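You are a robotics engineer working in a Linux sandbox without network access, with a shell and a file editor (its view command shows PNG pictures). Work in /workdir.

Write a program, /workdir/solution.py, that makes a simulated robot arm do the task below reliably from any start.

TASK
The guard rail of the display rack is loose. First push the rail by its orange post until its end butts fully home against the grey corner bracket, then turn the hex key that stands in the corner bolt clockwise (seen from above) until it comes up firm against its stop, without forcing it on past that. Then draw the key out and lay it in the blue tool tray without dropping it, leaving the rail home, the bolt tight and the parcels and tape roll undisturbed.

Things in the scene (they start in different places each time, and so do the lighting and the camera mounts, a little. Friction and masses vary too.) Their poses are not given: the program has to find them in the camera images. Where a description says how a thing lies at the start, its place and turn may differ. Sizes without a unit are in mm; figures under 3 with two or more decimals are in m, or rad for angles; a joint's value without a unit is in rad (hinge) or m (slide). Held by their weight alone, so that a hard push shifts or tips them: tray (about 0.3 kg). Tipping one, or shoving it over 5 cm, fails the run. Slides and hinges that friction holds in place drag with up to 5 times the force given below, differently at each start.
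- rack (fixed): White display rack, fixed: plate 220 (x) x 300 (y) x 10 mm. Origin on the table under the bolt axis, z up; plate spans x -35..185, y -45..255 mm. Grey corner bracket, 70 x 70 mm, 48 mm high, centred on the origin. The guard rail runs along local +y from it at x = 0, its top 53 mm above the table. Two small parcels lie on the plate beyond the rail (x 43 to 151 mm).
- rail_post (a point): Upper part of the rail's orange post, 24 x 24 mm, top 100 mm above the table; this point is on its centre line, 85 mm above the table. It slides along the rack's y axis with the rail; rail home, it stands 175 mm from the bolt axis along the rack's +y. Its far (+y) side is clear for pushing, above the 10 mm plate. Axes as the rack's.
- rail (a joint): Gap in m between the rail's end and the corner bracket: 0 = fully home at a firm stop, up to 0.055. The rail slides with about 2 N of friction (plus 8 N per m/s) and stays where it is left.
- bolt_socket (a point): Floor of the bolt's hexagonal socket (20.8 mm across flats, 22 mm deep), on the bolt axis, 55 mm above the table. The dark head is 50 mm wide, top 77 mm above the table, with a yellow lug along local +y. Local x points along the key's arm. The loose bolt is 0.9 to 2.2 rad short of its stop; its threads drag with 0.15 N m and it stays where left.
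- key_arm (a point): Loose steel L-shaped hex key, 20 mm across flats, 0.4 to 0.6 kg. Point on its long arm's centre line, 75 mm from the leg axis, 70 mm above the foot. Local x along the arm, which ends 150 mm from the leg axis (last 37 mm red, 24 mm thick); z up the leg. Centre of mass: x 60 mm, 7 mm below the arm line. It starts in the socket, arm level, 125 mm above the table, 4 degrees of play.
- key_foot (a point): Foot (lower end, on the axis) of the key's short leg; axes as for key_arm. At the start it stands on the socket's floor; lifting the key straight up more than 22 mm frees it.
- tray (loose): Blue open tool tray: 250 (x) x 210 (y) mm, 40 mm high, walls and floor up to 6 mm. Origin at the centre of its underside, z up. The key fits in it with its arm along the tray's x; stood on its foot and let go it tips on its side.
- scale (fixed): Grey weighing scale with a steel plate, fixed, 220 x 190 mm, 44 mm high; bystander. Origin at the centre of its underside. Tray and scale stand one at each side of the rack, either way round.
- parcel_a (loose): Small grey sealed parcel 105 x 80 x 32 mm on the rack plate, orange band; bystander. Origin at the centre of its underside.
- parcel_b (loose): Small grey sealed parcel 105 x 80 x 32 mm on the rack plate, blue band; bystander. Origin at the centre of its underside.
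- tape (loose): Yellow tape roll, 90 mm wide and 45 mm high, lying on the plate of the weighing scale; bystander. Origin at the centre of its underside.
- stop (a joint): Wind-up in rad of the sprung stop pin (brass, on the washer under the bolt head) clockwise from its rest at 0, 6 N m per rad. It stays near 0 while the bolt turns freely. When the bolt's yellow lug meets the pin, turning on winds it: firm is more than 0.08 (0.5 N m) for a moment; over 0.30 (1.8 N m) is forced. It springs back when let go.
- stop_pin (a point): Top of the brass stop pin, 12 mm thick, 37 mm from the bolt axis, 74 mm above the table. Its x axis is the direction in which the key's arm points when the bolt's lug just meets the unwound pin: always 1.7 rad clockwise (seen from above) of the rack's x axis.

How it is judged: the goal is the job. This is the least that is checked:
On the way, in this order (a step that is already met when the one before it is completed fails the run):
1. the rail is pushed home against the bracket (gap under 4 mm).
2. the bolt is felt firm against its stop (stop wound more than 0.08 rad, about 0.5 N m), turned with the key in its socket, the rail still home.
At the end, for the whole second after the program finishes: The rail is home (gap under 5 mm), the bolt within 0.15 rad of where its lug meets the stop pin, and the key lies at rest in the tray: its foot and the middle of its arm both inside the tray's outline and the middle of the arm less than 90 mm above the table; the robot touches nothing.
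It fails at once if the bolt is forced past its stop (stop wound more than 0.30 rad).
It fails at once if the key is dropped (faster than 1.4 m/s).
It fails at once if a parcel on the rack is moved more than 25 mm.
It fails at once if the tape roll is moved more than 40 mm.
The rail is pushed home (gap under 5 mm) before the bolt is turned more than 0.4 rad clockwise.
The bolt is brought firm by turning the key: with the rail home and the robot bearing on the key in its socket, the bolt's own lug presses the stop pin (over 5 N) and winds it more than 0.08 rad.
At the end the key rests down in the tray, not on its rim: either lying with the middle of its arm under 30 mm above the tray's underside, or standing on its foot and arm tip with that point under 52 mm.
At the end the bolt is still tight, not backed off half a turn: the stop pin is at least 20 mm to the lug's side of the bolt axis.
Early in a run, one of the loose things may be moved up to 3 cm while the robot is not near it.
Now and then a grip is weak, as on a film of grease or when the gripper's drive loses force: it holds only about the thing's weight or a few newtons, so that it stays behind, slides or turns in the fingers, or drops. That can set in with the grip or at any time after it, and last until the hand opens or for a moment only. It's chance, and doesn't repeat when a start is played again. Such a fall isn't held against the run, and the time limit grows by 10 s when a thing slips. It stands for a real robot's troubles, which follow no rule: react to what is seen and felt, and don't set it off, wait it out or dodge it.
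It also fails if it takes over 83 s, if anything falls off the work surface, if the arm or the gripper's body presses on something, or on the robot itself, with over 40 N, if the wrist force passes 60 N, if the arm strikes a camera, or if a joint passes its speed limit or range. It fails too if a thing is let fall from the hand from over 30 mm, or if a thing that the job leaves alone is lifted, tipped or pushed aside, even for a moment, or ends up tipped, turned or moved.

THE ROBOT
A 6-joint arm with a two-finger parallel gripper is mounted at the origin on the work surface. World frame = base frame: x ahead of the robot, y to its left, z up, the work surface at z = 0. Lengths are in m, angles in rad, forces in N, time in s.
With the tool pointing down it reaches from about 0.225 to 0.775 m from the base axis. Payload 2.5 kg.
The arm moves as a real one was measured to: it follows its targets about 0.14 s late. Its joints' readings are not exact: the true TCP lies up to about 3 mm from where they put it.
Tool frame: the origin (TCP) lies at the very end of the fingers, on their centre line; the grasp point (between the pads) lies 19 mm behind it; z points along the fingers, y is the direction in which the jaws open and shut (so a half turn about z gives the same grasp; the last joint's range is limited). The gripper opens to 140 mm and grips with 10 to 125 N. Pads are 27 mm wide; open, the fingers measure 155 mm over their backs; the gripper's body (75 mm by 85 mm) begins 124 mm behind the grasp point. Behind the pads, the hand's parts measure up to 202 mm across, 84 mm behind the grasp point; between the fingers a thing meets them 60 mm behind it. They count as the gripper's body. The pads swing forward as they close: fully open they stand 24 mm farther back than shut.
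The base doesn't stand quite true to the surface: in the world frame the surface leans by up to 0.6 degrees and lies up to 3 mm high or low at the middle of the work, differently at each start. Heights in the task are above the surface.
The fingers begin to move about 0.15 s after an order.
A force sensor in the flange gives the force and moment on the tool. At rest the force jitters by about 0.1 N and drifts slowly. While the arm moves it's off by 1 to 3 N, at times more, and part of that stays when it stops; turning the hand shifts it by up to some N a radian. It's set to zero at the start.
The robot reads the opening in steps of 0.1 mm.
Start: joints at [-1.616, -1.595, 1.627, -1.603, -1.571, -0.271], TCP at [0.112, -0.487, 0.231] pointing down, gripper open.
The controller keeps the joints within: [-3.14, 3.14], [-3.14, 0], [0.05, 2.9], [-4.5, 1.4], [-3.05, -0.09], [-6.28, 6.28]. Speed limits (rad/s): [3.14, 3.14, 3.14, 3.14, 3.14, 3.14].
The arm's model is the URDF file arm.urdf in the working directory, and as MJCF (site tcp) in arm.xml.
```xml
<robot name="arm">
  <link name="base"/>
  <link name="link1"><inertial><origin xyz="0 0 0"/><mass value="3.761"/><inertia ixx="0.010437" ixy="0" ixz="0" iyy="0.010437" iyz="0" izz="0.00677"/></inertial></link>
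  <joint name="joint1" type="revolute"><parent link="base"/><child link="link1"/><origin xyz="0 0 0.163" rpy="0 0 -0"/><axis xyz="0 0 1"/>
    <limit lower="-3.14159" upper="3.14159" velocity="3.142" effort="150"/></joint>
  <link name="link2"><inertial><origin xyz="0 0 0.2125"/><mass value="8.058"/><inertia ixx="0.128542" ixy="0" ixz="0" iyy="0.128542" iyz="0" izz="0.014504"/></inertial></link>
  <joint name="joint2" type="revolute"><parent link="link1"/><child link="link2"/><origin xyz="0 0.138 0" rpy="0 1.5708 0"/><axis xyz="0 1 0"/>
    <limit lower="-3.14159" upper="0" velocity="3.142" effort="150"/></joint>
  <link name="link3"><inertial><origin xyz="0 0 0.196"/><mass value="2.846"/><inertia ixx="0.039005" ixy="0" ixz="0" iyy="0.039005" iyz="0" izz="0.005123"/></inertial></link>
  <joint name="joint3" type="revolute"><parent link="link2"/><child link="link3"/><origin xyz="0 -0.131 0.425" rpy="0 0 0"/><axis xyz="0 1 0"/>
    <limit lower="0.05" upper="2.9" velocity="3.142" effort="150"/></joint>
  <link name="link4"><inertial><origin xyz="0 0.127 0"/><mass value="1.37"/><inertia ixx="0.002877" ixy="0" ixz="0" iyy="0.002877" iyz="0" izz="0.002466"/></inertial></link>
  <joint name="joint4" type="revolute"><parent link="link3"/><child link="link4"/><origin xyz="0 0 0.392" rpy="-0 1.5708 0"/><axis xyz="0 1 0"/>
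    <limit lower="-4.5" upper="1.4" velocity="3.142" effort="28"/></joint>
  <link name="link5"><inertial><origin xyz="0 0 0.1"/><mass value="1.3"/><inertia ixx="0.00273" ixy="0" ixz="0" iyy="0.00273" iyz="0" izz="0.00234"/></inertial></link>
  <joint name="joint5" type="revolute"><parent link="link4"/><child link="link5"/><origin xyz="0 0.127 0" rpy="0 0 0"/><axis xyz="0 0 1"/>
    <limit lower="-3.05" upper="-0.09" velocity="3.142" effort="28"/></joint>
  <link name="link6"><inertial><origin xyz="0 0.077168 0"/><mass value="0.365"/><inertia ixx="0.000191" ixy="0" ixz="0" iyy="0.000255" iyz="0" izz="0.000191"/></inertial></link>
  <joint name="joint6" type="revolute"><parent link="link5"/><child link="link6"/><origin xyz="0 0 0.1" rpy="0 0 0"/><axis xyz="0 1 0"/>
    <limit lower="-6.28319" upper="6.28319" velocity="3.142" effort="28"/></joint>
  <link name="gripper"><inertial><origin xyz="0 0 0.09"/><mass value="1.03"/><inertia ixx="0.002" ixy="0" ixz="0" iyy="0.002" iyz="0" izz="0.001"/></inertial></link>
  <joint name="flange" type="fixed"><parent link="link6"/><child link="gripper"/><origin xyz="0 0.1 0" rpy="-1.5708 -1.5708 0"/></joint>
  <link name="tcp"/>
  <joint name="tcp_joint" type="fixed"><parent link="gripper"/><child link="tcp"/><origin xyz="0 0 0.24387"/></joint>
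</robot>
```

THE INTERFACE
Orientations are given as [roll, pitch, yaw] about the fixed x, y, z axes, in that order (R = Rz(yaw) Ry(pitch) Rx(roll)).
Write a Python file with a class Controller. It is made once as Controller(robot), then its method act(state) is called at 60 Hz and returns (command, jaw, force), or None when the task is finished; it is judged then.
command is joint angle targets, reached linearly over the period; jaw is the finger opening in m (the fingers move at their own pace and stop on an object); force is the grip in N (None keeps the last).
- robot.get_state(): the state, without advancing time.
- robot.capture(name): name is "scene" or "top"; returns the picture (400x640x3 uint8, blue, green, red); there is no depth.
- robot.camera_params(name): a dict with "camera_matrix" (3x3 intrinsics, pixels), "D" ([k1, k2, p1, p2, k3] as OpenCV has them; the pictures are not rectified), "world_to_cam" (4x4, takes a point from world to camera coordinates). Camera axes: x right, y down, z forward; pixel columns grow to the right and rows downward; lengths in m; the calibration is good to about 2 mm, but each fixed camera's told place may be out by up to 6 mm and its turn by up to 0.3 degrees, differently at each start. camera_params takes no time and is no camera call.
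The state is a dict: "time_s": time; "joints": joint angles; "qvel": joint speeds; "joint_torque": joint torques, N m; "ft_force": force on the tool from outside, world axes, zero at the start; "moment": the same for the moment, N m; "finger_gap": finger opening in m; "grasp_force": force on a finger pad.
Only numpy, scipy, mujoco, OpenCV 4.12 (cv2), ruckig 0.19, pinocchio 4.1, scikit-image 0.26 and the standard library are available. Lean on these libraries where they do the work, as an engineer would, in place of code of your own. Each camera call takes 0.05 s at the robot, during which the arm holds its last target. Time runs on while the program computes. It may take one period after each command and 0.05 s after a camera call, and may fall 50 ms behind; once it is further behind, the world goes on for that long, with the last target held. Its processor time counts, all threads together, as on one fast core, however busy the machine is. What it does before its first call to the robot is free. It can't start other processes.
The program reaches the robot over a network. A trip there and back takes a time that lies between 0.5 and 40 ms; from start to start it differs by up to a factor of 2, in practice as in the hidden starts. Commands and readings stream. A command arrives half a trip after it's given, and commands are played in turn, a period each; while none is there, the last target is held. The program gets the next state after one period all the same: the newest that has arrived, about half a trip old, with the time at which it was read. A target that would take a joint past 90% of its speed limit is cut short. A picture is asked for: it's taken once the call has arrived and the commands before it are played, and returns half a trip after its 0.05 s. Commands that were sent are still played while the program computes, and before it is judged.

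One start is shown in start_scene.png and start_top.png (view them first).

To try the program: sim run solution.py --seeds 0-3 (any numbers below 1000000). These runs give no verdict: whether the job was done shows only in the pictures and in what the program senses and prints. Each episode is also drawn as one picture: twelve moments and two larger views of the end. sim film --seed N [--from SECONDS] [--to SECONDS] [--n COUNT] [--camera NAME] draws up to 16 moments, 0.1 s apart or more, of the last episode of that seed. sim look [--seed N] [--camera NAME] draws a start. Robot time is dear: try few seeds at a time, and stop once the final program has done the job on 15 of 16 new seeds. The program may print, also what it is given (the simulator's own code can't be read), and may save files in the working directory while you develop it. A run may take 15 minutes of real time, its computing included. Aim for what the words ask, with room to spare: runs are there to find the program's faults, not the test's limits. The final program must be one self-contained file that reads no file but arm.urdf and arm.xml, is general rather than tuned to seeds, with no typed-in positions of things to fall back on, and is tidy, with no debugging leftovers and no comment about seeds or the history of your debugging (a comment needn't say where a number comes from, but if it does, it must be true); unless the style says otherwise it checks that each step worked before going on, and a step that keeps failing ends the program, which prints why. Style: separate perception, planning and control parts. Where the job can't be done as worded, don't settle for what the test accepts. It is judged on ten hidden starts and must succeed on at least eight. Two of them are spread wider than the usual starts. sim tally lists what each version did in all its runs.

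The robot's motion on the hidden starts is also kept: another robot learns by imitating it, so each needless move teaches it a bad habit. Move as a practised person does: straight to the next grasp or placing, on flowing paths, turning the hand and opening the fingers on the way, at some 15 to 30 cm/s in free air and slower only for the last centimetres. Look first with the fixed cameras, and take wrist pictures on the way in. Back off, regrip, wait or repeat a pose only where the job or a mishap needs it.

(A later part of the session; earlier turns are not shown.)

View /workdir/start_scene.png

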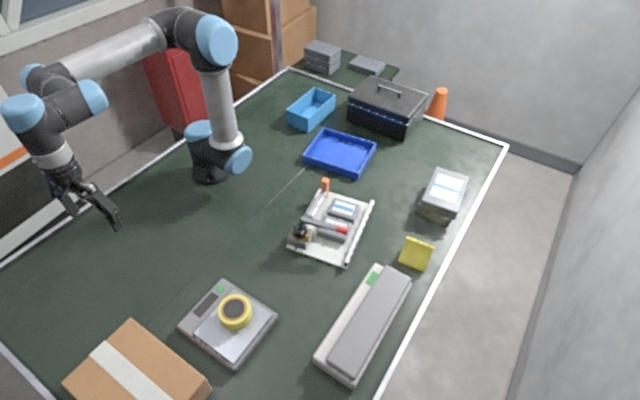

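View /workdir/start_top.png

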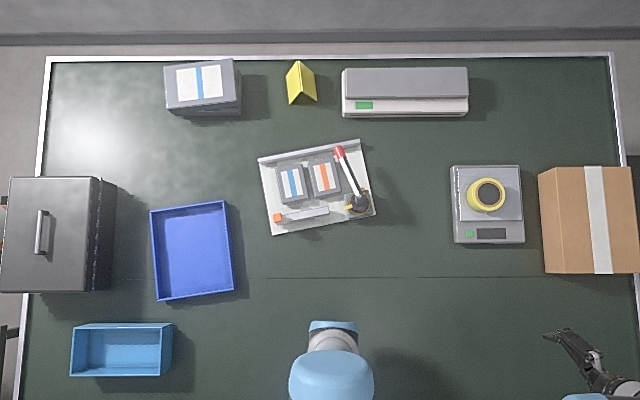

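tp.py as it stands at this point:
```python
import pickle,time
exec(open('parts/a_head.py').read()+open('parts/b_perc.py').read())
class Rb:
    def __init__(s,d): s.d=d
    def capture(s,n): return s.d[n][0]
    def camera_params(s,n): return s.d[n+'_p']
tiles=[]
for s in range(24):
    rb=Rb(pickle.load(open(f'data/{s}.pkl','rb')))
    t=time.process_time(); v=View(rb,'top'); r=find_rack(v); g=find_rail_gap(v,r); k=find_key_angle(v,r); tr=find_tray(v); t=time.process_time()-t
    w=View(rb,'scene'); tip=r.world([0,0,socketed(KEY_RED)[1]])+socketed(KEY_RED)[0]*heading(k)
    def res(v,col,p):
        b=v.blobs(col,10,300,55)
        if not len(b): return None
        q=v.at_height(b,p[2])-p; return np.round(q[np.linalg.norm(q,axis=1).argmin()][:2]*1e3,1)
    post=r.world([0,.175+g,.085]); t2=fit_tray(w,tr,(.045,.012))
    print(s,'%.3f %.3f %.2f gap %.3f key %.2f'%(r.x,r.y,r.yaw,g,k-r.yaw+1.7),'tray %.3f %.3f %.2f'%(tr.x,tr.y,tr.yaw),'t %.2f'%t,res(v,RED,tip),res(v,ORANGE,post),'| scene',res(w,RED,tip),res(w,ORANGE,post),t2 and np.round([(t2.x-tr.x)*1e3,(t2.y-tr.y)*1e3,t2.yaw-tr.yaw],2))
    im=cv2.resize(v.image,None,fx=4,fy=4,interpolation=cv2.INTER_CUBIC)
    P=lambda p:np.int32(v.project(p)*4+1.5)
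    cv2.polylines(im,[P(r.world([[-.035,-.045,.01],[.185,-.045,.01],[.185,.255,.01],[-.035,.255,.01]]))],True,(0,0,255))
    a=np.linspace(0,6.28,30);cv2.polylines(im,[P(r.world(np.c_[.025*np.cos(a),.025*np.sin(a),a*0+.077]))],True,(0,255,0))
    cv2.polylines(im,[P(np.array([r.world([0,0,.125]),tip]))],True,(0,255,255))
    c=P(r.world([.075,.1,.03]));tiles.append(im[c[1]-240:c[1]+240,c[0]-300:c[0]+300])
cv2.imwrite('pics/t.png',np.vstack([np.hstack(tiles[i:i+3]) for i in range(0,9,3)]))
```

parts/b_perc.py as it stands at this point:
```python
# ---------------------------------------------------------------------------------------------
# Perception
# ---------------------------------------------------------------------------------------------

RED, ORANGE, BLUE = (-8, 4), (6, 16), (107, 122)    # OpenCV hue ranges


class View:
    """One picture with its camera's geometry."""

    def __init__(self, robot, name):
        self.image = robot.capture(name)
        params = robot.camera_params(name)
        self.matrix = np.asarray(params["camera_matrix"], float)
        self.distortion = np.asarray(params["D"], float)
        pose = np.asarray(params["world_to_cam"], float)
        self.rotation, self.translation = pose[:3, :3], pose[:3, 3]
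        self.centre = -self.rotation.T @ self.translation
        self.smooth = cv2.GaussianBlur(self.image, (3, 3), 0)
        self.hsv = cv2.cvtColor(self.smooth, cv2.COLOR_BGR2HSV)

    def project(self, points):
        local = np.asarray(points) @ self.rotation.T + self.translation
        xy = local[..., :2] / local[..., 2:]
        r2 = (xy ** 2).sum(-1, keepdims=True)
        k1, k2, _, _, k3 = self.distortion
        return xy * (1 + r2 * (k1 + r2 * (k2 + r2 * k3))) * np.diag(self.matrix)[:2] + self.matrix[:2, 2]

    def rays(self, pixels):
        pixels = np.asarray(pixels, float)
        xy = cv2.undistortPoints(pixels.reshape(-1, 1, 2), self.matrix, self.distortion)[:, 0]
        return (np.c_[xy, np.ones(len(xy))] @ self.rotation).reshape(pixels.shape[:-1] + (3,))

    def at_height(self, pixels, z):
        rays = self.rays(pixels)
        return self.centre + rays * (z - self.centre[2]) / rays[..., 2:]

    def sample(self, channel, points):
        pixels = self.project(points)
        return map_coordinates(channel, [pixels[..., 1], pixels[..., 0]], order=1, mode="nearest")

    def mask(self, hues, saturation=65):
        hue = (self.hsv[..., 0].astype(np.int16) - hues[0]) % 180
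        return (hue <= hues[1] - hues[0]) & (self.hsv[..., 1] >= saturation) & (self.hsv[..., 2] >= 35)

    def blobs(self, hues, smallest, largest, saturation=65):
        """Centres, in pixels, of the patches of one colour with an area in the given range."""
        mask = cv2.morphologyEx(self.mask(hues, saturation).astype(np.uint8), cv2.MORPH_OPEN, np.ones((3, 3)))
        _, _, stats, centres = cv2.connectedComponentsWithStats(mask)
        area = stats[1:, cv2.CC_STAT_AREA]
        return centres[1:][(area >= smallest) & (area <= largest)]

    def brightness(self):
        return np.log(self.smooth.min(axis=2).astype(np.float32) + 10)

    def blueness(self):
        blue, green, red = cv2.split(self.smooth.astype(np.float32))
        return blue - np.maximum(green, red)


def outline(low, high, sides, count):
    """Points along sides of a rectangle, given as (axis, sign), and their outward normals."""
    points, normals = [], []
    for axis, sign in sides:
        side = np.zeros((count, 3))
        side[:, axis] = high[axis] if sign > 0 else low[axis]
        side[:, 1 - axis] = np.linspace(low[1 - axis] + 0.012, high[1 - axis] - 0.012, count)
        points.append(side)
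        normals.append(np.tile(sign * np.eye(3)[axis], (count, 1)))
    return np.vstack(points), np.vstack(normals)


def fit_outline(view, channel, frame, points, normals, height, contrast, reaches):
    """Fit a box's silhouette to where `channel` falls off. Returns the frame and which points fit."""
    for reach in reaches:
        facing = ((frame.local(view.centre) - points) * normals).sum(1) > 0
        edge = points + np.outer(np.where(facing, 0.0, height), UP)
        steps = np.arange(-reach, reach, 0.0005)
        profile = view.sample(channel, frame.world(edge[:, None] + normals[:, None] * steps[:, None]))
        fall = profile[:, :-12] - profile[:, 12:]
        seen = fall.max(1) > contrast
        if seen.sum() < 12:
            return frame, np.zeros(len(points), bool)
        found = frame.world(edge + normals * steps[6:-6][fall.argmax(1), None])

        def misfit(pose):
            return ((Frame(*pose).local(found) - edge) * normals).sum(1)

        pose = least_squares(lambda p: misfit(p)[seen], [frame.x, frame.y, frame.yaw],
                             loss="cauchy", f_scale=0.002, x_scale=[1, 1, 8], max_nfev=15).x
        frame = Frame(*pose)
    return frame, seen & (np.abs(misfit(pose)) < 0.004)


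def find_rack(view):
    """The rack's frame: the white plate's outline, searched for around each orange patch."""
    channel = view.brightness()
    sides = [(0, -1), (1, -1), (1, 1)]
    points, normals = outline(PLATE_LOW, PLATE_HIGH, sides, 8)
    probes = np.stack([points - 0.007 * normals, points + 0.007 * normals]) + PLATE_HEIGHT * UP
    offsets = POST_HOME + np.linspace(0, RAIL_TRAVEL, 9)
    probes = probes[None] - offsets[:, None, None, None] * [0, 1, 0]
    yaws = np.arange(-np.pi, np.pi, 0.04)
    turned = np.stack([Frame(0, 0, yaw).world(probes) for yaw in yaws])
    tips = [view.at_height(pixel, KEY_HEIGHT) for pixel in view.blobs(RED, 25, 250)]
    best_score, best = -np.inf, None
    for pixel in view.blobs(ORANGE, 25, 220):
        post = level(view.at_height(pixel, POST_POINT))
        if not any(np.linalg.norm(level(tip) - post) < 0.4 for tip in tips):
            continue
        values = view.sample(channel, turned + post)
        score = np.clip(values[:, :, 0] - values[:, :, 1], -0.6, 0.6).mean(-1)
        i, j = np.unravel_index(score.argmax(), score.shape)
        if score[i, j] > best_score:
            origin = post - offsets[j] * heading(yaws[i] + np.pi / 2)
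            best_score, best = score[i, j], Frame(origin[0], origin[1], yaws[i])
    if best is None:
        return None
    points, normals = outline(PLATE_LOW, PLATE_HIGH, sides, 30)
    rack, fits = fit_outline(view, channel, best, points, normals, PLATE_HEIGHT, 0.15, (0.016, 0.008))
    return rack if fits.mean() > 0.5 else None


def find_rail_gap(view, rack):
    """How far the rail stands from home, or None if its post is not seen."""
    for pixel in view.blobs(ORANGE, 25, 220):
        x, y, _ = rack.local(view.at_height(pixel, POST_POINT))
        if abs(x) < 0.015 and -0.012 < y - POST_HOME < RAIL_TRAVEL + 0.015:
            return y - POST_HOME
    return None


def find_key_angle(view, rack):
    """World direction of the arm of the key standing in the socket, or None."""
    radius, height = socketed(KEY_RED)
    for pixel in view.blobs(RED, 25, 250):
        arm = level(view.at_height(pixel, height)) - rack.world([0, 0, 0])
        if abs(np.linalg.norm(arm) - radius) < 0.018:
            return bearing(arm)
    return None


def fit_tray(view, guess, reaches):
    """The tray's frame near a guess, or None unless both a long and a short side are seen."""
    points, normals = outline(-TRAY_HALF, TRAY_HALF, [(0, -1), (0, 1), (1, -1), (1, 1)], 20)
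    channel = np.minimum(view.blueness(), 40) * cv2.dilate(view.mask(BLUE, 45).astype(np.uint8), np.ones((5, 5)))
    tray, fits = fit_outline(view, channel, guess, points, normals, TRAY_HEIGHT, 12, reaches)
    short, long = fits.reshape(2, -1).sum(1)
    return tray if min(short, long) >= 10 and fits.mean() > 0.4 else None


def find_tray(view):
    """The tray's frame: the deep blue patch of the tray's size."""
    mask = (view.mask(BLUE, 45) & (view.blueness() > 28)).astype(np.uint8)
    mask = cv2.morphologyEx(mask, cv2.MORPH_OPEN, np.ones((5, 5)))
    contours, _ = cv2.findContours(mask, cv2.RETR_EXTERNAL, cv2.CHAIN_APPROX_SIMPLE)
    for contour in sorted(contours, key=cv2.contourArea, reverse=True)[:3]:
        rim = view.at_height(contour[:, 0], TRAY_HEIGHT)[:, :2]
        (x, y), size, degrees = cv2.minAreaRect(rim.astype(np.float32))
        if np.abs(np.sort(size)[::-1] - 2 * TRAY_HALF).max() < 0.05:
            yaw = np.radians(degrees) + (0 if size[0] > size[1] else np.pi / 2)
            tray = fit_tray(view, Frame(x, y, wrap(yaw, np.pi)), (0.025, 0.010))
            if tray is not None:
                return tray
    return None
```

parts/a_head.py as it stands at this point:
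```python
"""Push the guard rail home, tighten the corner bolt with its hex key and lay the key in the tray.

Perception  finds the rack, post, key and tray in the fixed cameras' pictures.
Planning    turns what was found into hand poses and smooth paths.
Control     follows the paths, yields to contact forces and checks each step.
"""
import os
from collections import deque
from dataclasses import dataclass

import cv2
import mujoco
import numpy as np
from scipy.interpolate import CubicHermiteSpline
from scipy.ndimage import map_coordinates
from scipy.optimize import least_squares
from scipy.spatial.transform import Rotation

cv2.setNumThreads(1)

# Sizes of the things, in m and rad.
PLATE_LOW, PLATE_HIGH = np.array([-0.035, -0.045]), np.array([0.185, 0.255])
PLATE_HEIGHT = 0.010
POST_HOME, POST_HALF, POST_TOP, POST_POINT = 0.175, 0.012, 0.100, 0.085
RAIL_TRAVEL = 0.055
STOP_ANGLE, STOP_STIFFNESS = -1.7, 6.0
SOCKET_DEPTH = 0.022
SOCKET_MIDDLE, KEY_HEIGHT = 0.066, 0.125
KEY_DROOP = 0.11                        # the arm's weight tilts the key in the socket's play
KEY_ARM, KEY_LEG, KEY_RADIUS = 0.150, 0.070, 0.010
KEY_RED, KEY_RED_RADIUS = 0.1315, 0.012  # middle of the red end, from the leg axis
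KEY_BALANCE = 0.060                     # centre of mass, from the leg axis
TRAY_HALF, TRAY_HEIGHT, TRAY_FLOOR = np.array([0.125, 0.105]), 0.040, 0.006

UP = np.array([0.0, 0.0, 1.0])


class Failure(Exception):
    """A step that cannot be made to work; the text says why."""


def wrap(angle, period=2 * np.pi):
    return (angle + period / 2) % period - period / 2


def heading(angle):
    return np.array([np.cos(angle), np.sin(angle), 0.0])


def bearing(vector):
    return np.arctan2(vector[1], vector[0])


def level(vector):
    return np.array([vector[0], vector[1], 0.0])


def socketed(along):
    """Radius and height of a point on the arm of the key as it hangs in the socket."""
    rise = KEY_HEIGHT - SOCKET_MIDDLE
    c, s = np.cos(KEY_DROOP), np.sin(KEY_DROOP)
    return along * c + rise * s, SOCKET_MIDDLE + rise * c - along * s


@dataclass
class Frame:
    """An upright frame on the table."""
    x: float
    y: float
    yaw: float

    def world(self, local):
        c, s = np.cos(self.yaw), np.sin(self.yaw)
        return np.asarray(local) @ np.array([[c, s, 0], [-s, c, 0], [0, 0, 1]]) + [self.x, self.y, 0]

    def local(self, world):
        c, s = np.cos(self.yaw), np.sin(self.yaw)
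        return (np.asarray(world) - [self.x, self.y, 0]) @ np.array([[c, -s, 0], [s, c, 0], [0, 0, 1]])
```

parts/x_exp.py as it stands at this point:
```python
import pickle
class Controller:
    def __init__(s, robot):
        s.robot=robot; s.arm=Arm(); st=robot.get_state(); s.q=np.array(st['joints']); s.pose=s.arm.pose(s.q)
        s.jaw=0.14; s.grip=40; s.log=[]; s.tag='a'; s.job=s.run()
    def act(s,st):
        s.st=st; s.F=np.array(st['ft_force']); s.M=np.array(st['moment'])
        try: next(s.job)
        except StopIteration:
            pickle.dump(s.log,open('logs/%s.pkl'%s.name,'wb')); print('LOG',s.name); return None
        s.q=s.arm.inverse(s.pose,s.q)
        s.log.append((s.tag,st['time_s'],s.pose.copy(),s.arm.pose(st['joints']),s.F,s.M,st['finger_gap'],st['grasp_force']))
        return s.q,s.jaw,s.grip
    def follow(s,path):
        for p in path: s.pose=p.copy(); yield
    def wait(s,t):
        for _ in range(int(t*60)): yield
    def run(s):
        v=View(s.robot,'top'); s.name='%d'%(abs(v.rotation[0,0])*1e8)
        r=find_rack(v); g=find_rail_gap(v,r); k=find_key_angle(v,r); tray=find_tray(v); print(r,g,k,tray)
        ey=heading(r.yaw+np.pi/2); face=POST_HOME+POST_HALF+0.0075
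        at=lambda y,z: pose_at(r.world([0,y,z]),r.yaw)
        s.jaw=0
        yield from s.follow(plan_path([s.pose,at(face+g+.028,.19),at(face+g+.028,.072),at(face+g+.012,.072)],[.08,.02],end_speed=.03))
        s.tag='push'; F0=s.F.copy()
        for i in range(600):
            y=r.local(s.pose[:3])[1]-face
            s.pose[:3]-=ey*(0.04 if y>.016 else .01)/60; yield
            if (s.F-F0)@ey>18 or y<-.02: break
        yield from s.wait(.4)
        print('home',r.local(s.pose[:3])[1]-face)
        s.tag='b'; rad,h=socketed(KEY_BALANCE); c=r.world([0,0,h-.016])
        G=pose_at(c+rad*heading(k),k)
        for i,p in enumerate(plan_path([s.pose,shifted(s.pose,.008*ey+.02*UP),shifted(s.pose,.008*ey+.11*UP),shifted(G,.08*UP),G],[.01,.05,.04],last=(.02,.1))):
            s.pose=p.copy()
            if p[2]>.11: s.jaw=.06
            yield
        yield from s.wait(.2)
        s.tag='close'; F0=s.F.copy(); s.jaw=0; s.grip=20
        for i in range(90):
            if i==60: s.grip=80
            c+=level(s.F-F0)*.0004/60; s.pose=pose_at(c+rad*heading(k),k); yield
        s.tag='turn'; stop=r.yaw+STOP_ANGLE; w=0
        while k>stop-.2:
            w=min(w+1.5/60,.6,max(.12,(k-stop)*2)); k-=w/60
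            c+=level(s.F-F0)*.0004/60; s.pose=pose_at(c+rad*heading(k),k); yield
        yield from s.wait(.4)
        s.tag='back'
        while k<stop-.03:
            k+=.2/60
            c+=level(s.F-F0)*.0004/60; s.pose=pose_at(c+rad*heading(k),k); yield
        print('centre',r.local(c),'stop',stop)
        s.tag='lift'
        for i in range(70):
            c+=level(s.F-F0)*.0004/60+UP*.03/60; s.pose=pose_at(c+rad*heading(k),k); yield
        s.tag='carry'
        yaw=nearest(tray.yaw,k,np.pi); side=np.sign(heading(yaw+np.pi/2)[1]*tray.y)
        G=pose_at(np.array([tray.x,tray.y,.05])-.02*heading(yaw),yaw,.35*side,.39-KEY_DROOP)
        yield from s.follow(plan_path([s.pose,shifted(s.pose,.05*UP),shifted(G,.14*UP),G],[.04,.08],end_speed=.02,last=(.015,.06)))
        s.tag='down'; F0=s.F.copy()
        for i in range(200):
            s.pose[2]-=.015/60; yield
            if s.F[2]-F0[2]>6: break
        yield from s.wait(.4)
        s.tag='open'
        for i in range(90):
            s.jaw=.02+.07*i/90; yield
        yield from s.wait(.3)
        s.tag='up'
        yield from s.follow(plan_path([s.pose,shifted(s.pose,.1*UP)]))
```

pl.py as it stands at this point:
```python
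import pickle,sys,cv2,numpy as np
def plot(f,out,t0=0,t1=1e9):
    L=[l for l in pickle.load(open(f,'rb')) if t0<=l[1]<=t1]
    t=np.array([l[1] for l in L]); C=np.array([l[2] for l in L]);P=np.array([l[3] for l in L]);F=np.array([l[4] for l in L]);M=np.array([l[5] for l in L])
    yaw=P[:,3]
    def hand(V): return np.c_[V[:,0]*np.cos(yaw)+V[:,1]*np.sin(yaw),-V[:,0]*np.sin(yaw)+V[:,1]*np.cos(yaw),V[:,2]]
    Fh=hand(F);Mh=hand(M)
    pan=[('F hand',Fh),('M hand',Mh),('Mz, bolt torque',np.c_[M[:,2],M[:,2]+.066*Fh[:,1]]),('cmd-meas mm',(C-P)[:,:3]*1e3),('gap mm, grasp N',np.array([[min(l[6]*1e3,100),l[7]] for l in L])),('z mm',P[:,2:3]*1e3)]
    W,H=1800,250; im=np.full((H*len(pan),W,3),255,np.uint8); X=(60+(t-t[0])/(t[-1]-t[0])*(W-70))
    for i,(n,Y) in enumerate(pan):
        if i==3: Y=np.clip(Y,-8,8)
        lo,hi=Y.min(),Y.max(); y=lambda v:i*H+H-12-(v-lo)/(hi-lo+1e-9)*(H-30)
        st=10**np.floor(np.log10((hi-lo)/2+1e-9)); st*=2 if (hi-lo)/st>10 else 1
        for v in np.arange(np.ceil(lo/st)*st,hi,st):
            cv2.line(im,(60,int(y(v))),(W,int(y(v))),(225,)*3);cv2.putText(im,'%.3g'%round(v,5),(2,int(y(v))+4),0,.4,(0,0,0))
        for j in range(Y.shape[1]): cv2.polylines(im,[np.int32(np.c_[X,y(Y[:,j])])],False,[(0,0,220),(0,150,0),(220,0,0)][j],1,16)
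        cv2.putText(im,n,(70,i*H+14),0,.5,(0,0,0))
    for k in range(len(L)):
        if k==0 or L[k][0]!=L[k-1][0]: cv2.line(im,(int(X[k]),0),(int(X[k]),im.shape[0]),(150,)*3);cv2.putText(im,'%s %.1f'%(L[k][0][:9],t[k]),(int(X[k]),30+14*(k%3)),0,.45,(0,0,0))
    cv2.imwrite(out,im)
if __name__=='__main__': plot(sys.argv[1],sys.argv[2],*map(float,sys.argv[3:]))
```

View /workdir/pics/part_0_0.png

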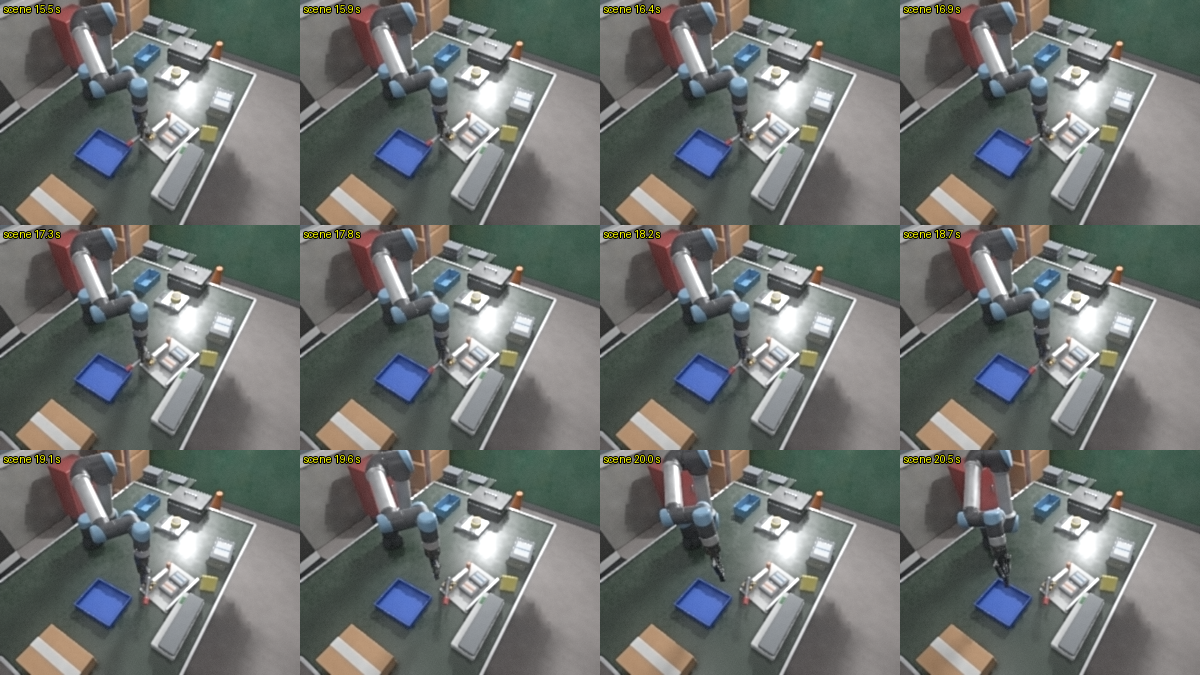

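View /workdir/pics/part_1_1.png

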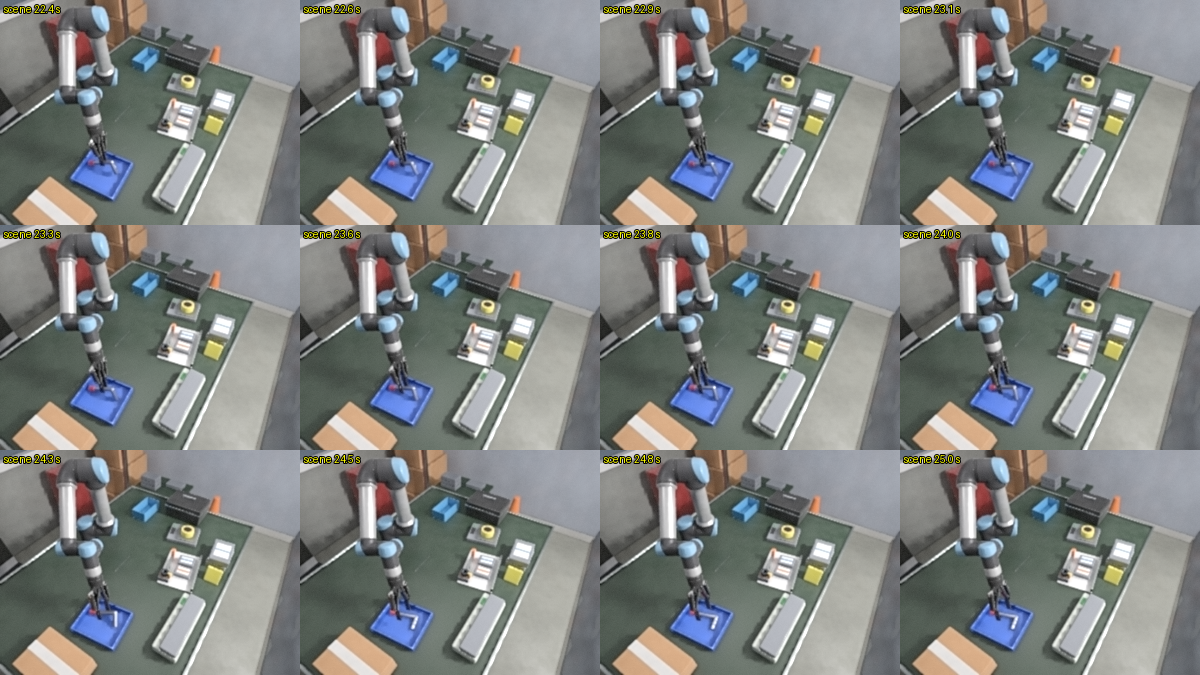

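```bash
cd /workdir; python - <<'E'
p='parts/b_perc.py';t=open(p).read()
a=t.index('def fit_tray'); b=t.index('def find_tray')
t=t[:a]+'''def fit_tray(view, guess):
    """The tray's frame within 4 cm of a guess, even if partly hidden; None if too little shows."""
    channel = np.clip(view.blueness(), 0, 40) * cv2.dilate(view.mask(BLUE, 45).astype(np.uint8), np.ones((5, 5)))
    sides = [(0, -1), (0, 1), (1, -1), (1, 1)]
    points, normals = outline(-TRAY_HALF, TRAY_HALF, sides, 8)
    probes = np.stack([points - 0.007 * normals, points + 0.007 * normals]) + TRAY_HEIGHT * UP
    steps = np.arange(-0.042, 0.043, 0.006)
    shifts = np.stack(np.meshgrid(guess.x + steps, guess.y + steps, 0.0), -1).reshape(-1, 3)
    yaws = guess.yaw + np.linspace(-0.2, 0.2, 5)
    turned = np.stack([Frame(0, 0, yaw).world(probes) for yaw in yaws])
    values = view.sample(channel, turned[:, None] + shifts[:, None, None])
    score = (values[:, :, 0] - 1.5 * values[:, :, 1]).mean(-1)
    i, j = np.unravel_index(score.argmax(), score.shape)
    points, normals = outline(-TRAY_HALF, TRAY_HALF, sides, 20)
    tray, fits = fit_outline(view, channel, Frame(*shifts[j, :2], yaws[i]), points, normals,
                             TRAY_HEIGHT, 12, (0.016, 0.010))
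    short, long = fits.reshape(2, -1).sum(1)
    return tray if min(short, long) >= 8 and fits.mean() > 0.35 else None


'''+t[b:]
t=t.replace("wrap(yaw, np.pi)), (0.025, 0.010))","wrap(yaw, np.pi)))")
t+='''@dataclass
class KeyPose:
    """A key anywhere: the middle of its red end and unit vectors from the elbow along arm and leg."""
    red: np.ndarray
    arm: np.ndarray
    leg: np.ndarray

    def point(self, along):
        return self.red + (along - KEY_RED) * self.arm

    @property
    def foot(self):
        return self.point(0) + KEY_LEG * self.leg


class KeyFinder:
    """Finds the key once it has left its first place, by what has changed since the first pictures."""

    def __init__(self, top, scene, red):
        self.before = [top, scene]
        # The red end's known first place shows how far the two cameras disagree.
        errors = scene.blobs(RED, 8, 250, 50) - scene.project(red)
        errors = errors[np.linalg.norm(errors, axis=1) < 9]
        self.scene_shift = errors.mean(0) if len(errors) else np.zeros(2)

    def red_end(self, top, scene):
        """Position of the red end and whether its height is measured, or None if it is hidden from above."""
        heights = np.arange(0.0, 0.14, 0.002)
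        in_scene = scene.blobs(RED, 8, 250, 50) - self.scene_shift
        was_red = cv2.dilate(self.before[0].mask(RED, 50).astype(np.uint8), np.ones((3, 3)))
        unmatched = None
        for pixel in top.blobs(RED, 12, 250):
            ray = np.array([top.at_height(pixel, z) for z in heights])
            if was_red[int(pixel[1]), int(pixel[0])] and np.linalg.norm(ray[0, :2]) > 0.8:
                continue
            misses = np.linalg.norm(scene.project(ray)[:, None] - in_scene, axis=-1)
            if misses.size and misses.min() < 4:
                return ray[misses.min(1).argmin()], True
            unmatched = top.at_height(pixel, KEY_RED_RADIUS), False
        return unmatched

    def bar_score(self, views, changes, starts, directions, distances):
        """How much straight bars stand out from both their flanks in the changed pictures."""
        centre = starts[..., None, :] + directions[..., None, :] * distances[:, None]
        score = 0
        for view, change, shift, weight in zip(views, changes, (0, self.scene_shift), (1.0, 0.6)):
            across = np.cross(directions[..., None, :], centre - view.centre)
            across *= 0.019 / np.linalg.norm(across, axis=-1, keepdims=True)
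            pixels = (view.project(np.stack([centre, centre + 0.25 * across, centre - 0.25 * across,
                                             centre + across, centre - across])) + shift).astype(np.float32)
            values = cv2.remap(change, pixels.reshape(-1, len(distances), 2), None, cv2.INTER_LINEAR)
            values = values.reshape(pixels.shape[:-1] + (3,))
            contrast = np.linalg.norm(values[:3, None] - values[None, 3:], axis=-1).mean(0).min(0)
            score = score + weight * np.minimum(contrast, 0.35).mean(-1)
        return score

    def find(self, top, scene):
        found = self.red_end(top, scene)
        if found is None:
            return None
        red, views = found[0], [top, scene]
        changes = [view.tones() - before.tones() for view, before in zip(views, self.before)]
        yaw, slope = np.meshgrid(np.arange(-np.pi, np.pi, 0.04), np.arange(-0.7, 0.71, 0.07))
        arms = np.stack([np.cos(yaw) * np.cos(slope), np.sin(yaw) * np.cos(slope), np.sin(slope)], -1).reshape(-1, 3)
        arms = arms[red[2] - KEY_RED * arms[:, 2] > -0.002]
        score = self.bar_score(views, changes, red, -arms, np.linspace(0.03, KEY_RED - 0.005, 9))
        arms = arms[np.argsort(score - 0.03 * np.abs(arms[:, 2]))[::-1][:12]]
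        sideways = np.cross(UP, arms)
        sideways /= np.linalg.norm(sideways, axis=1, keepdims=True)
        roll = np.arange(0, 2 * np.pi, np.pi / 12)[:, None, None]
        legs = np.cos(roll) * sideways + np.sin(roll) * np.cross(arms, sideways)
        elbows = red - KEY_RED * arms
        score = (self.bar_score(views, changes, red, -arms, np.linspace(0.03, KEY_RED - 0.005, 9))
                 + 0.5 * self.bar_score(views, changes, elbows, legs, np.linspace(0.02, KEY_LEG - 0.005, 5))
                 - 0.03 * np.abs(arms[:, 2]))
        score[(elbows + KEY_LEG * legs)[..., 2] < -0.008] = -np.inf
        i, j = np.unravel_index(score.argmax(), score.shape)
        return KeyPose(red, arms[j], legs[i, j])


'''
t=t.replace('''    def blueness(self):''','''    def tones(self):
        return np.log(self.smooth.astype(np.float32) + 15)

    def blueness(self):''')
open(p,'w').write(t)

p='parts/c_plan.py';t=open(p).read()
t+='''GRASP_DEPTH = 0.021                     # of the key's centre line behind the finger ends
FINGER_BACK = 0.0075                    # from the TCP to the back of a shut finger
PUSH_HEIGHT = 0.072
TRAVEL_HEIGHT = 0.175                   # finger ends clear of the standing key
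LAY_ROLL, LAY_PITCH = 0.30, 0.33        # key leaning to one side, its foot and tip equally low
WRIST = 0.344                           # from the TCP back to the point that moments are read about


def push_pose(rack, gap, yaw, height=PUSH_HEIGHT):
    """Shut fingers with their back against the post, the rail being `gap` from home."""
    return pose_at(rack.world([0, POST_HOME + POST_HALF + FINGER_BACK + gap, height]), yaw)


def key_grasp(centre, angle, flip):
    """Fingers across the socketed key at its centre of mass; `centre` is the foot of the bolt axis."""
    radius, height = socketed(KEY_BALANCE)
    return pose_at(centre + radius * heading(angle) + (height - GRASP_DEPTH) * UP, angle + flip)


def tray_heading(tray, angle):
    """The way along the tray for the key to point: the shorter turn, unless the wrist would be cramped."""
    def cost(option):
        wrist = np.linalg.norm(tray.world([0, 0, 0]) + WRIST * np.sin(LAY_PITCH) * heading(option))
        return abs(option - angle) + 20 * max(0.0, 0.40 - wrist, wrist - 0.70)

    first = nearest(tray.yaw, angle, np.pi)
    return min(first, first - np.pi * np.sign(first - angle), key=cost)


def upright_lay_pose(tray, angle, flip):
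    """Where the hand sets down a key held leg down, leaning towards the middle of the table."""
    direction = tray_heading(tray, angle)
    side = np.sign(heading(direction + np.pi / 2)[1] * tray.y)
    position = tray.world([0, 0, TRAY_FLOOR + 0.018]) - 0.008 * heading(direction)
    return pose_at(position, direction + flip, side * LAY_ROLL * np.cos(flip), LAY_PITCH * np.cos(flip))


def loose_grasp(key, along, yaw):
    """Fingers across the arm of a fallen key."""
    position = key.point(along) - GRASP_DEPTH * UP
    position[2] = max(position[2], 0.0)
    return pose_at(position, nearest(bearing(key.arm), yaw, np.pi))


def loose_lay_pose(tray, key, along, grasp):
    """Where the hand sets down a fallen key that it has picked up as it lay."""
    angle = bearing(key.arm)
    turn = tray_heading(tray, angle) - angle
    middle = (key.point(KEY_ARM) + key.foot) / 2 - key.point(along)
    lowest = min(key.foot[2], key.point(0)[2], key.point(KEY_ARM)[2]) - KEY_RADIUS
    height = TRAY_FLOOR + max(0.0, grasp[2] - lowest)
    return pose_at(tray.world([0, 0, height]) - Frame(0, 0, turn).world(level(middle)), grasp[3] + turn)


def carry_route(start, goal, height, rack):
    """Corners and their rounding for a carry that keeps the key from passing over the parcels."""
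    first, last = start.copy(), goal.copy()
    first[2] = last[2] = height
    a, b = rack.local(first[:3]), rack.local(last[:3])
    corners, rounding = [first, last], [0.025, 0.09]
    if min(a[1], b[1]) < 0.13 < max(a[1], b[1]):
        share = (0.13 - a[1]) / (b[1] - a[1])
        if a[0] + share * (b[0] - a[0]) > -0.05:
            via = first + share * (last - first)
            via[:3] = rack.world([-0.07, 0.13, height])
            corners, rounding = [first, via, last], [0.025, 0.16, 0.09]
    return [start, *corners, goal], rounding


def lies_in_tray(key, tray):
    ends = tray.local([key.foot, key.point(0), key.point(KEY_ARM)])
    return bool((np.abs(ends[:, :2]) < TRAY_HALF).all() and key.point(KEY_ARM / 2)[2] < 0.034)


'''
open(p,'w').write(t)
E
cat > parts/d_ctrl.py <<'E'
# ---------------------------------------------------------------------------------------------
# Control
#
# Steps are generators: each sets the hand's targets and yields once per period.
# ---------------------------------------------------------------------------------------------

ATTEMPTS = 4
TIME_LIMIT = 81.0
OPEN_JAW, FIRM_GRIP, LIGHT_GRIP = 0.060, 100.0, 15.0
YIELDING = 0.0009                       # m/s that the hand gives way per N of side force
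HOME_FORCE = 15.0                       # above the most that the rail can drag
FIRM_TORQUE = 0.16 * STOP_STIFFNESS     # on top of the threads' drag: between firm and forced


class Mishap(Exception):
    """A step went wrong in a way that another try may put right."""


class Hand:
    """Targets and readings of the hand, and its basic moves."""

    def __init__(self, state):
        self.arm = Arm()
        self.joints = np.array(state["joints"], float)
        self.pose = self.arm.pose(self.joints)
        self.jaw, self.grip = state["finger_gap"], 40.0
        self.wrenches = deque(maxlen=12)
        self.zero = np.zeros(6)
        self.read(state)

    def read(self, state):
        self.time, self.gap, self.squeeze = state["time_s"], state["finger_gap"], state["grasp_force"]
        self.actual = self.arm.pose(state["joints"])
        self.wrenches.append(np.r_[state["ft_force"], state["moment"]])
        self.wrench = np.mean(list(self.wrenches)[-3:], axis=0) - self.zero

    def command(self):
        self.joints = self.arm.inverse(self.pose, self.joints)
        return self.joints, self.jaw, self.grip

    def tare(self):
        self.zero = np.mean(self.wrenches, axis=0)
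        self.wrench = np.zeros(6)

    def side_force(self):
        """Level force at the finger ends of the upright hand, from the moments, which drift far less."""
        return np.cross(self.wrench[3:], -UP) / WRIST

    def torque_about_bolt(self, angle):
        """Torque with which the key resists being turned clockwise."""
        return self.wrench[5] + socketed(KEY_BALANCE)[0] * self.side_force() @ heading(angle + np.pi / 2)

    def holds_key(self):
        return 0.009 < self.gap < 0.032

    def holds_firmly(self):
        return self.holds_key() and self.squeeze > 0.5 * self.grip

    def wait(self, seconds):
        for _ in range(round(seconds / PERIOD)):
            yield

    def follow(self, path):
        for pose in path:
            self.pose = pose.copy()
            yield

    def move(self, *poses, **options):
        yield from self.follow(plan_path([self.pose, *poses], **options))

    def at_height(self, height):
        return shifted(self.pose, (height - self.pose[2]) * UP)

    def touch_down(self, force, lowest, speed):
        """Go down until something bears `force` or the height `lowest`; returns whether it touched."""
        while self.wrench[2] < force:
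            if self.pose[2] <= lowest:
                return False
            self.pose[2] -= speed * np.clip(1.2 - self.wrench[2] / force, 0.3, 1.0) * PERIOD
            yield
        return True


class Job:
    """The steps of the task, in order, each with its check and its recovery."""

    def __init__(self, robot, hand):
        self.robot, self.hand = robot, hand
        self.rack = self.tray = self.finder = None
        self.centre = None              # foot of the bolt axis, corrected by touch
        self.gap = self.angle = None    # of the rail and of the key's arm
        self.flip = 0.0                 # 0 or a half turn between key and hand
        self.drag = None

    def run(self):
        self.survey()
        yield from self.push_rail()
        yield from self.tighten_bolt()
        yield from self.stow_key()

    # ----- looking

    def survey(self):
        for _ in range(ATTEMPTS):
            top = View(self.robot, "top")
            self.rack, self.tray = find_rack(top), find_tray(top)
            if self.rack is None or self.tray is None:
                continue
            self.gap, angle = find_rail_gap(top, self.rack), find_key_angle(top, self.rack)
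            if self.gap is None or angle is None:
                continue
            self.rack.yaw = nearest(self.rack.yaw, self.hand.pose[3] + np.pi / 2)
            self.stop = self.rack.yaw + STOP_ANGLE
            self.angle = nearest(angle, self.stop + np.pi / 2)
            self.centre = self.rack.world([0, 0, 0])
            radius, height = socketed(KEY_RED)
            self.finder = KeyFinder(top, View(self.robot, "scene"), self.centre + radius * heading(angle) + height * UP)
            return
        raise Failure("the rack, its post, the key and the tray were not all found in the pictures")

    def update_tray(self):
        """Look for the tray again: it is loose and may have been moved."""
        for camera in ("top", "scene"):
            tray = fit_tray(View(self.robot, camera), self.tray)
            if tray is not None:
                self.tray = tray
                return

    def clear_view(self):
        """Rise and swing the hand aside, away from where it was working."""
        hand = self.hand
        raised = hand.at_height(max(hand.pose[2], TRAVEL_HEIGHT))
        swing = -0.8 if bearing(hand.pose) > -0.25 else 0.9
        aside = pose_at(0.36 * heading(bearing(hand.pose) + swing) + 0.22 * UP, hand.pose[3])
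        yield from hand.move(raised, aside, rounding=[0.03])
        yield from hand.wait(0.15)

    # ----- the rail

    def push_rail(self):
        for _ in range(ATTEMPTS):
            try:
                return (yield from self.push_post())
            except Mishap as mishap:
                print("rail:", mishap)
            yield from self.hand.move(shifted(self.hand.pose, 0.015 * heading(self.rack.yaw + np.pi / 2)))
            yield from self.clear_view()
            gap = find_rail_gap(View(self.robot, "top"), self.rack)
            self.gap = self.gap if gap is None else gap
        raise Failure("the rail could not be pushed home")

    def push_post(self):
        hand, rack = self.hand, self.rack
        back = heading(rack.yaw + np.pi / 2)
        home = push_pose(rack, 0.0, rack.yaw)
        speed = 0.06
        hand.jaw = 0.0
        yield from hand.move(push_pose(rack, self.gap + 0.030, rack.yaw, TRAVEL_HEIGHT),
                             push_pose(rack, self.gap + 0.030, rack.yaw),
                             push_pose(rack, self.gap + 0.014, rack.yaw), rounding=[0.08, 0.03], end_speed=speed)
        hand.tare()
        offset = None                   # of the post as touched from the post as seen
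        while (force := hand.side_force() @ back) < HOME_FORCE:
            reached, ordered = (hand.actual - home)[:3] @ back, (hand.pose - home)[:3] @ back
            if offset is None and force > 1.0:
                offset = reached - self.gap + 0.002
            if ordered < (-0.025 if offset is None else offset - 0.020):
                raise Mishap("no firm stop was felt")
            wanted = 0.06 if ordered > (0.015 if offset is None else offset + 0.005) else 0.016
            speed = max(wanted, speed - ACCELERATION * PERIOD)
            hand.pose[:3] -= back * speed * PERIOD
            yield
        reached = (hand.actual - home)[:3] @ back
        if offset is None or reached - offset > 0.004 or abs(offset) > 0.020:
            raise Mishap("it stopped short of the bracket")
        self.centre = rack.world([0, reached + 0.003, 0])
        print("DBG home", offset, reached)

    # ----- the bolt

    def reach_key(self, via=(), rounding=()):
        """Come down over the socketed key, opening the fingers on the way."""
        hand = self.hand
        grasp = key_grasp(self.centre, self.angle, self.flip)
        above = shifted(grasp, (TRAVEL_HEIGHT - grasp[2]) * UP)
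        for _ in hand.move(*via, above, grasp, rounding=[*rounding, 0.04], last=(0.015, 0.10)):
            if hand.pose[2] > POST_TOP + 0.01:
                hand.jaw = OPEN_JAW
            yield

    def comply(self):
        """One period with the hand on the key, giving way so that the key is not strained in its socket."""
        hand = self.hand
        self.centre = self.centre + np.clip(YIELDING * hand.side_force(), -0.03, 0.03) * PERIOD
        hand.pose = key_grasp(self.centre, self.angle, self.flip)
        yield

    def grip_key(self):
        hand = self.hand
        hand.jaw, hand.grip = 0.0, LIGHT_GRIP
        yield from hand.wait(0.25)
        hand.tare()
        deadline = hand.time + 2.0
        while not (hand.grip == FIRM_GRIP and hand.holds_firmly()):
            if hand.time > deadline or hand.gap < 0.005:
                raise Mishap("the fingers did not get a firm hold of the key")
            if hand.holds_key() and hand.squeeze > 0.5 * LIGHT_GRIP:
                hand.grip = min(FIRM_GRIP, hand.grip + 250 * PERIOD)
            yield from self.comply()

    def turn_key(self):
        """Turn until the stop is felt firm, then ease back until the key is slack in its socket."""
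        hand = self.hand
        free_running, speed, start = [], 0.0, self.angle
        while True:
            if not hand.holds_firmly():
                raise Mishap("the grip gave way")
            short = self.angle - self.stop
            torque = hand.torque_about_bolt(self.angle)
            if 0.12 < short < min(0.7, start - self.stop - 0.25):
                free_running.append(torque)
                self.drag = np.median(free_running)
            missing = FIRM_TORQUE + self.drag - torque if self.drag is not None else FIRM_TORQUE + 0.6 - torque
            if missing < 0:
                break
            if short < -0.9:
                raise Mishap("the key turned past the stop without coming firm")
            wanted = min(1.0, 0.45 + 2.0 * max(short - 0.1, 0.0), 0.12 + 1.0 * missing if short < 0.1 else 1.0)
            speed = min(wanted, speed + 2.5 * PERIOD)
            self.angle -= speed * PERIOD
            yield from self.comply()
        print("DBG firm", short, self.drag, self.rack.local(self.centre))
        if short > 0.1:
            raise Mishap("the key bound before the stop")
        for self.angle in self.angle + (self.stop - self.angle) * ease(0.35 + 0.9 * abs(short)):
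            yield from self.comply()

    def let_go_in_socket(self):
        """Open the fingers around the key, keeping the hand over it."""
        hand = self.hand
        hand.jaw = OPEN_JAW
        deadline = hand.time + 1.0
        while hand.gap < OPEN_JAW - 0.012 and hand.time < deadline:
            yield

    def tighten_bolt(self):
        hand = self.hand
        clear = shifted(hand.pose, 0.014 * heading(self.rack.yaw + np.pi / 2))
        yield from self.reach_key([clear, shifted(clear, (TRAVEL_HEIGHT - clear[2]) * UP)], [0.007, 0.06])
        yield from self.grip_and_turn(turn=True)

    def grip_and_turn(self, turn):
        for attempt in range(ATTEMPTS):
            try:
                yield from self.grip_key()
                if turn:
                    yield from self.turn_key()
                return
            except Mishap as mishap:
                print("bolt:", mishap)
            missed = not self.hand.holds_key()
            yield from self.let_go_in_socket()
            if missed or attempt > 0:
                yield from self.clear_view()
                if not self.sight_socketed_key():
                    raise Failure("the key is no longer in the bolt")
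                yield from self.reach_key()
            elif self.angle < self.stop:
                self.angle = self.stop
                yield from self.hand.move(key_grasp(self.centre, self.angle, self.flip))
        raise Failure("the key could not be gripped and the bolt turned firm")

    def sight_socketed_key(self):
        """Take the key's angle from new pictures; False if it is not seen standing in the socket."""
        top, scene = View(self.robot, "top"), View(self.robot, "scene")
        angle, found = find_key_angle(top, self.rack), self.finder.red_end(top, scene)
        if angle is None or found is None:
            return False
        red, measured = found
        if measured and abs(red[2] - socketed(KEY_RED)[1]) > 0.025:
            return False
        self.angle = nearest(angle, self.stop + np.pi / 2)
        self.centre = level(self.centre)
        return measured or abs(self.angle - self.stop) < 0.3

    # ----- the key

    def stow_key(self):
        hand = self.hand
        self.update_tray()
        step = self.draw_and_lay()
        for attempt in range(ATTEMPTS + 1):
            try:
                yield from step
                if self.key_seen_in_tray():
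                    return
            except Mishap as mishap:
                print("key:", mishap)
            hand.jaw = OPEN_JAW
            yield from self.clear_view()
            if self.sight_socketed_key():
                step = self.redraw()
                continue
            key = self.finder.find(View(self.robot, "top"), View(self.robot, "scene"))
            self.update_tray()
            if key is None:
                step = iter(())
            elif lies_in_tray(key, self.tray):
                return
            else:
                step = self.retrieve(key, KEY_BALANCE + (0.0, 0.0, 0.02, -0.015, 0.035)[attempt])
        raise Failure("the key could not be laid in the tray")

    def key_seen_in_tray(self):
        return False

    def redraw(self):
        yield from self.reach_key()
        yield from self.grip_and_turn(turn=self.angle > self.stop + 0.08)
        yield from self.draw_and_lay()

    def draw_and_lay(self):
        hand = self.hand
        speed, risen = 0.0, 0.0
        while risen < SOCKET_DEPTH + 0.012:
            if not hand.holds_key():
                raise Mishap("it slipped from the fingers at the socket")
            if hand.wrench[2] < -35:
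                raise Mishap("it is stuck in the socket")
            speed = min(0.05, speed + 0.2 * PERIOD)
            risen += speed * PERIOD
            self.centre = self.centre + speed * PERIOD * UP
            yield from self.comply()
        goal = upright_lay_pose(self.tray, self.angle, self.flip)
        yield from self.carry(goal, hand.pose[2] + 0.050, speed)
        yield from self.set_down(goal)

    def retrieve(self, key, along):
        """Pick up the key where it fell and lay it in the tray."""
        hand = self.hand
        grasp = loose_grasp(key, along, bearing(key.red) - np.pi / 2)
        yield from hand.move(shifted(grasp, (TRAVEL_HEIGHT - grasp[2]) * UP), shifted(grasp, 0.04 * UP),
                             rounding=[0.06], end_speed=0.03, last=(0.01, 0.03))
        hand.tare()
        if (yield from hand.touch_down(6.0, grasp[2] - 0.004, 0.03)):
            yield from hand.move(hand.at_height(hand.actual[2] + 0.003))
        hand.jaw, hand.grip = 0.0, 2 * LIGHT_GRIP
        for _ in hand.wait(0.9):
            hand.pose[:3] += YIELDING * (hand.side_force() + max(hand.wrench[2] - 3, 0) * UP) * PERIOD
            yield
        if not hand.holds_key():
            raise Mishap("the fingers missed it")
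        hand.grip = FIRM_GRIP / 2
        goal = loose_lay_pose(self.tray, key, along, hand.pose)
        yield from self.carry(goal, TRAVEL_HEIGHT, 0.0)
        yield from self.set_down(goal)

    def carry(self, goal, height, speed):
        hand = self.hand
        corners, rounding = carry_route(hand.pose, shifted(goal, 0.045 * UP), height, self.rack)
        path = plan_path(corners, rounding, start_speed=speed, end_speed=0.04, last=(0.008, 0.04))
        for i, _ in enumerate(hand.follow(path)):
            if not hand.holds_key():
                yield from hand.follow(braking(path[i:]))
                raise Mishap("it slipped from the fingers on the way")
            yield

    def set_down(self, goal):
        """Lower the key until the tray bears it, and let it sink onto its side along an opening finger."""
        hand = self.hand
        hand.tare()
        touched = yield from hand.touch_down(4.0, goal[2] - 0.012, 0.04)
        print("DBG touch", hand.actual[2])
        hand.grip = LIGHT_GRIP
        touched = touched and (yield from hand.touch_down(10.0, goal[2] - 0.012, 0.03))
        print("DBG seat", hand.actual[2], touched)
        for hand.jaw in hand.gap + (0.085 - hand.gap) * np.linspace(0, 1, round(1.1 / PERIOD)):
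            hand.pose[2] += 0.002 * max(hand.wrench[2] - 9.0, 0.0) * PERIOD
            yield
        yield from hand.wait(0.15)
        yield from hand.move(shifted(hand.pose, 0.12 * UP))


class Controller:
    def __init__(self, robot):
        self.hand = Hand(robot.get_state())
        self.job = Job(robot, self.hand)
        self.steps = self.job.run()

    def act(self, state):
        self.hand.read(state)
        try:
            if self.hand.time > TIME_LIMIT:
                raise Failure("time ran out")
            next(self.steps)
        except StopIteration:
            print("Done: rail home, bolt firm, key in the tray.")
            return None
        except Failure as failure:
            print("Stopped:", failure)
            return None
        return self.hand.command()
E
python - <<'E'
p='/workdir/parts/c_plan.py';t=open(p).read()
t=t.replace('''GRASP_DEPTH = ''','''def braking(path, seconds=0.3):
    """The beginning of a path, slowing evenly to rest."""
    steps = np.cumsum(np.linspace(1, 0, round(seconds / PERIOD)))
    return np.stack([np.interp(steps, np.arange(len(path)), column) for column in path.T], axis=1)


def ease(seconds):
    """A smooth rise from 0 to 1, one value per period."""
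    return (1 - np.cos(np.linspace(0, np.pi, round(seconds / PERIOD) + 1)[1:])) / 2


GRASP_DEPTH = ''',1)
open(p,'w').write(t)
E
cat > parts/w_log.py <<'E'

import pickle as _pk
_C=Controller; _V=View.__init__; _pics=[]
def _vi(s,robot,name):
    _V(s,robot,name); _pics.append((name,s.image,robot.camera_params(name),_now[0]))
View.__init__=_vi; _now=[0]
class Controller(_C):
    def __init__(s,robot):
        _C.__init__(s,robot); s.log=[]; s.name='%d'%(abs(robot.camera_params('top')['world_to_cam'][0,0])*1e8); print('LOG',s.name); s.f=open('logs/%s.pkl'%s.name,'wb'); s.n=0
    def act(s,st):
        _now[0]=st['time_s']
        out=_C.act(s,st); g=s.steps; tag='end'
        while g is not None and hasattr(g,'gi_code'):
            if g.gi_code.co_name not in('follow','move','wait','comply'): tag=g.gi_code.co_name
            g=g.gi_yieldfrom
        h=s.hand
        _pk.dump((tag,st['time_s'],h.pose.copy(),h.actual,np.array(st['ft_force']),np.array(st['moment']),st['finger_gap'],st['grasp_force']),s.f); s.f.flush()
        if out is None: _pk.dump(_pics,open('logs/%s.pics'%s.name,'wb'))
        return out
E
cat > go.sh <<'E'
#!/bin/bash
# usage: go.sh seeds [extra wrapper]
cd /workdir; cat parts/[abcd]_*.py > solution.py; cat solution.py $2 parts/w_log.py > dev.py
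sim run dev.py --seeds $1 > run.log
python - <<'P'
import re,os
t=open('run.log').read()
for s,k in re.findall(r'seed (\d+): .*?LOG (\d+)',t,re.S):
    for e in('pkl','pics'):
        if os.path.exists(f'logs/{k}.{e}'): os.rename(f'logs/{k}.{e}',f'logs/s{s}.{e}')
print('\n'.join(l.replace("peaks (forces smoothed over 0.04 s; joint_speed as a share of its limit): ","") for l in t.splitlines() if 'LOG' not in l and 'printed' not in l))
P
E
chmod +x go.sh
python - <<'E'
t=open('/workdir/pl.py').read()
t=t.replace("def plot","def load(f):\n    L=[];f=open(f,'rb')\n    try:\n        while 1: L.append(pickle.load(f))\n    except Exception: return L\ndef plot",1).replace("pickle.load(open(f,'rb')) if","load(f) if").replace("M[:,2]+.066*Fh[:,1]","M[:,2]+.066*Mh[:,0]/.344")
open('/workdir/pl.py','w').write(t)
E
./go.sh 2-4
```

```text
seed 2: ran (73.27 s, 0.11 s of it while the program computed)
  {'wrist_N': 24.1, 'joint_speed': 0.38}
    DBG home -0.001181266324264055 -0.005257796337393977
    DBG firm -0.4356476499244841 0.2294463221810038 [-0.00555084 -0.0094133   0.        ]
    DBG touch 0.04901136839401879
    DBG seat 0.048169323464385544 True
    DBG touch 0.06684359270777943
    DBG seat 0.06605069326323804 True
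    DBG touch 0.06212118893601784
    DBG seat 0.06180713248166417 True
    DBG touch 0.024470791676080156
    DBG seat 0.024470791676080156 False
    DBG touch 0.03944082636200602
    DBG seat 0.03944082636200602 False
    Stopped: the key could not be laid in the tray
seed 3: ran (43.69 s)
  {'wrist_N': 37.03, 'joint_speed': 0.42}
    DBG home 0.00484661532172259 0.0019812058756761594
    DBG firm -0.4670190381288519 0.2211285121393611 [-0.00040767  0.00062116  0.        ]
    DBG touch 0.042637336426167155
    DBG seat 0.04163399359505865 True
    key: the fingers missed it
    DBG touch 0.006525714608628136
    DBG seat 0.006525714608628136 True
    Done: rail home, bolt firm, key in the tray.
seed 4: ran (71.39 s)
  {'wrist_N': 38.28, 'joint_speed': 0.39}
    DBG home 0.004272245138662435 0.0011834617784617237
    DBG firm -0.4673537923325437 0.10838433771173461 [0.00978424 0.00298382 0.        ]
    DBG touch 0.04638796819142921
    DBG seat 0.04563885086856126 True
    DBG touch 0.036159734451774006
    DBG seat 0.036159734451774006 False
    key: the fingers missed it
    DBG touch 0.020171156727841255
    DBG seat 0.020171156727841255 False
    DBG touch 0.05113800562211876
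    DBG seat 0.05113800562211876 False
    Stopped: the key could not be laid in the tray
seed 2 drawn, picture: /workdir/pics/film_32_2.png
seed 3 drawn, picture: /workdir/pics/film_32_3.png
seed 4 drawn, picture: /workdir/pics/film_32_4.png
3 run
```

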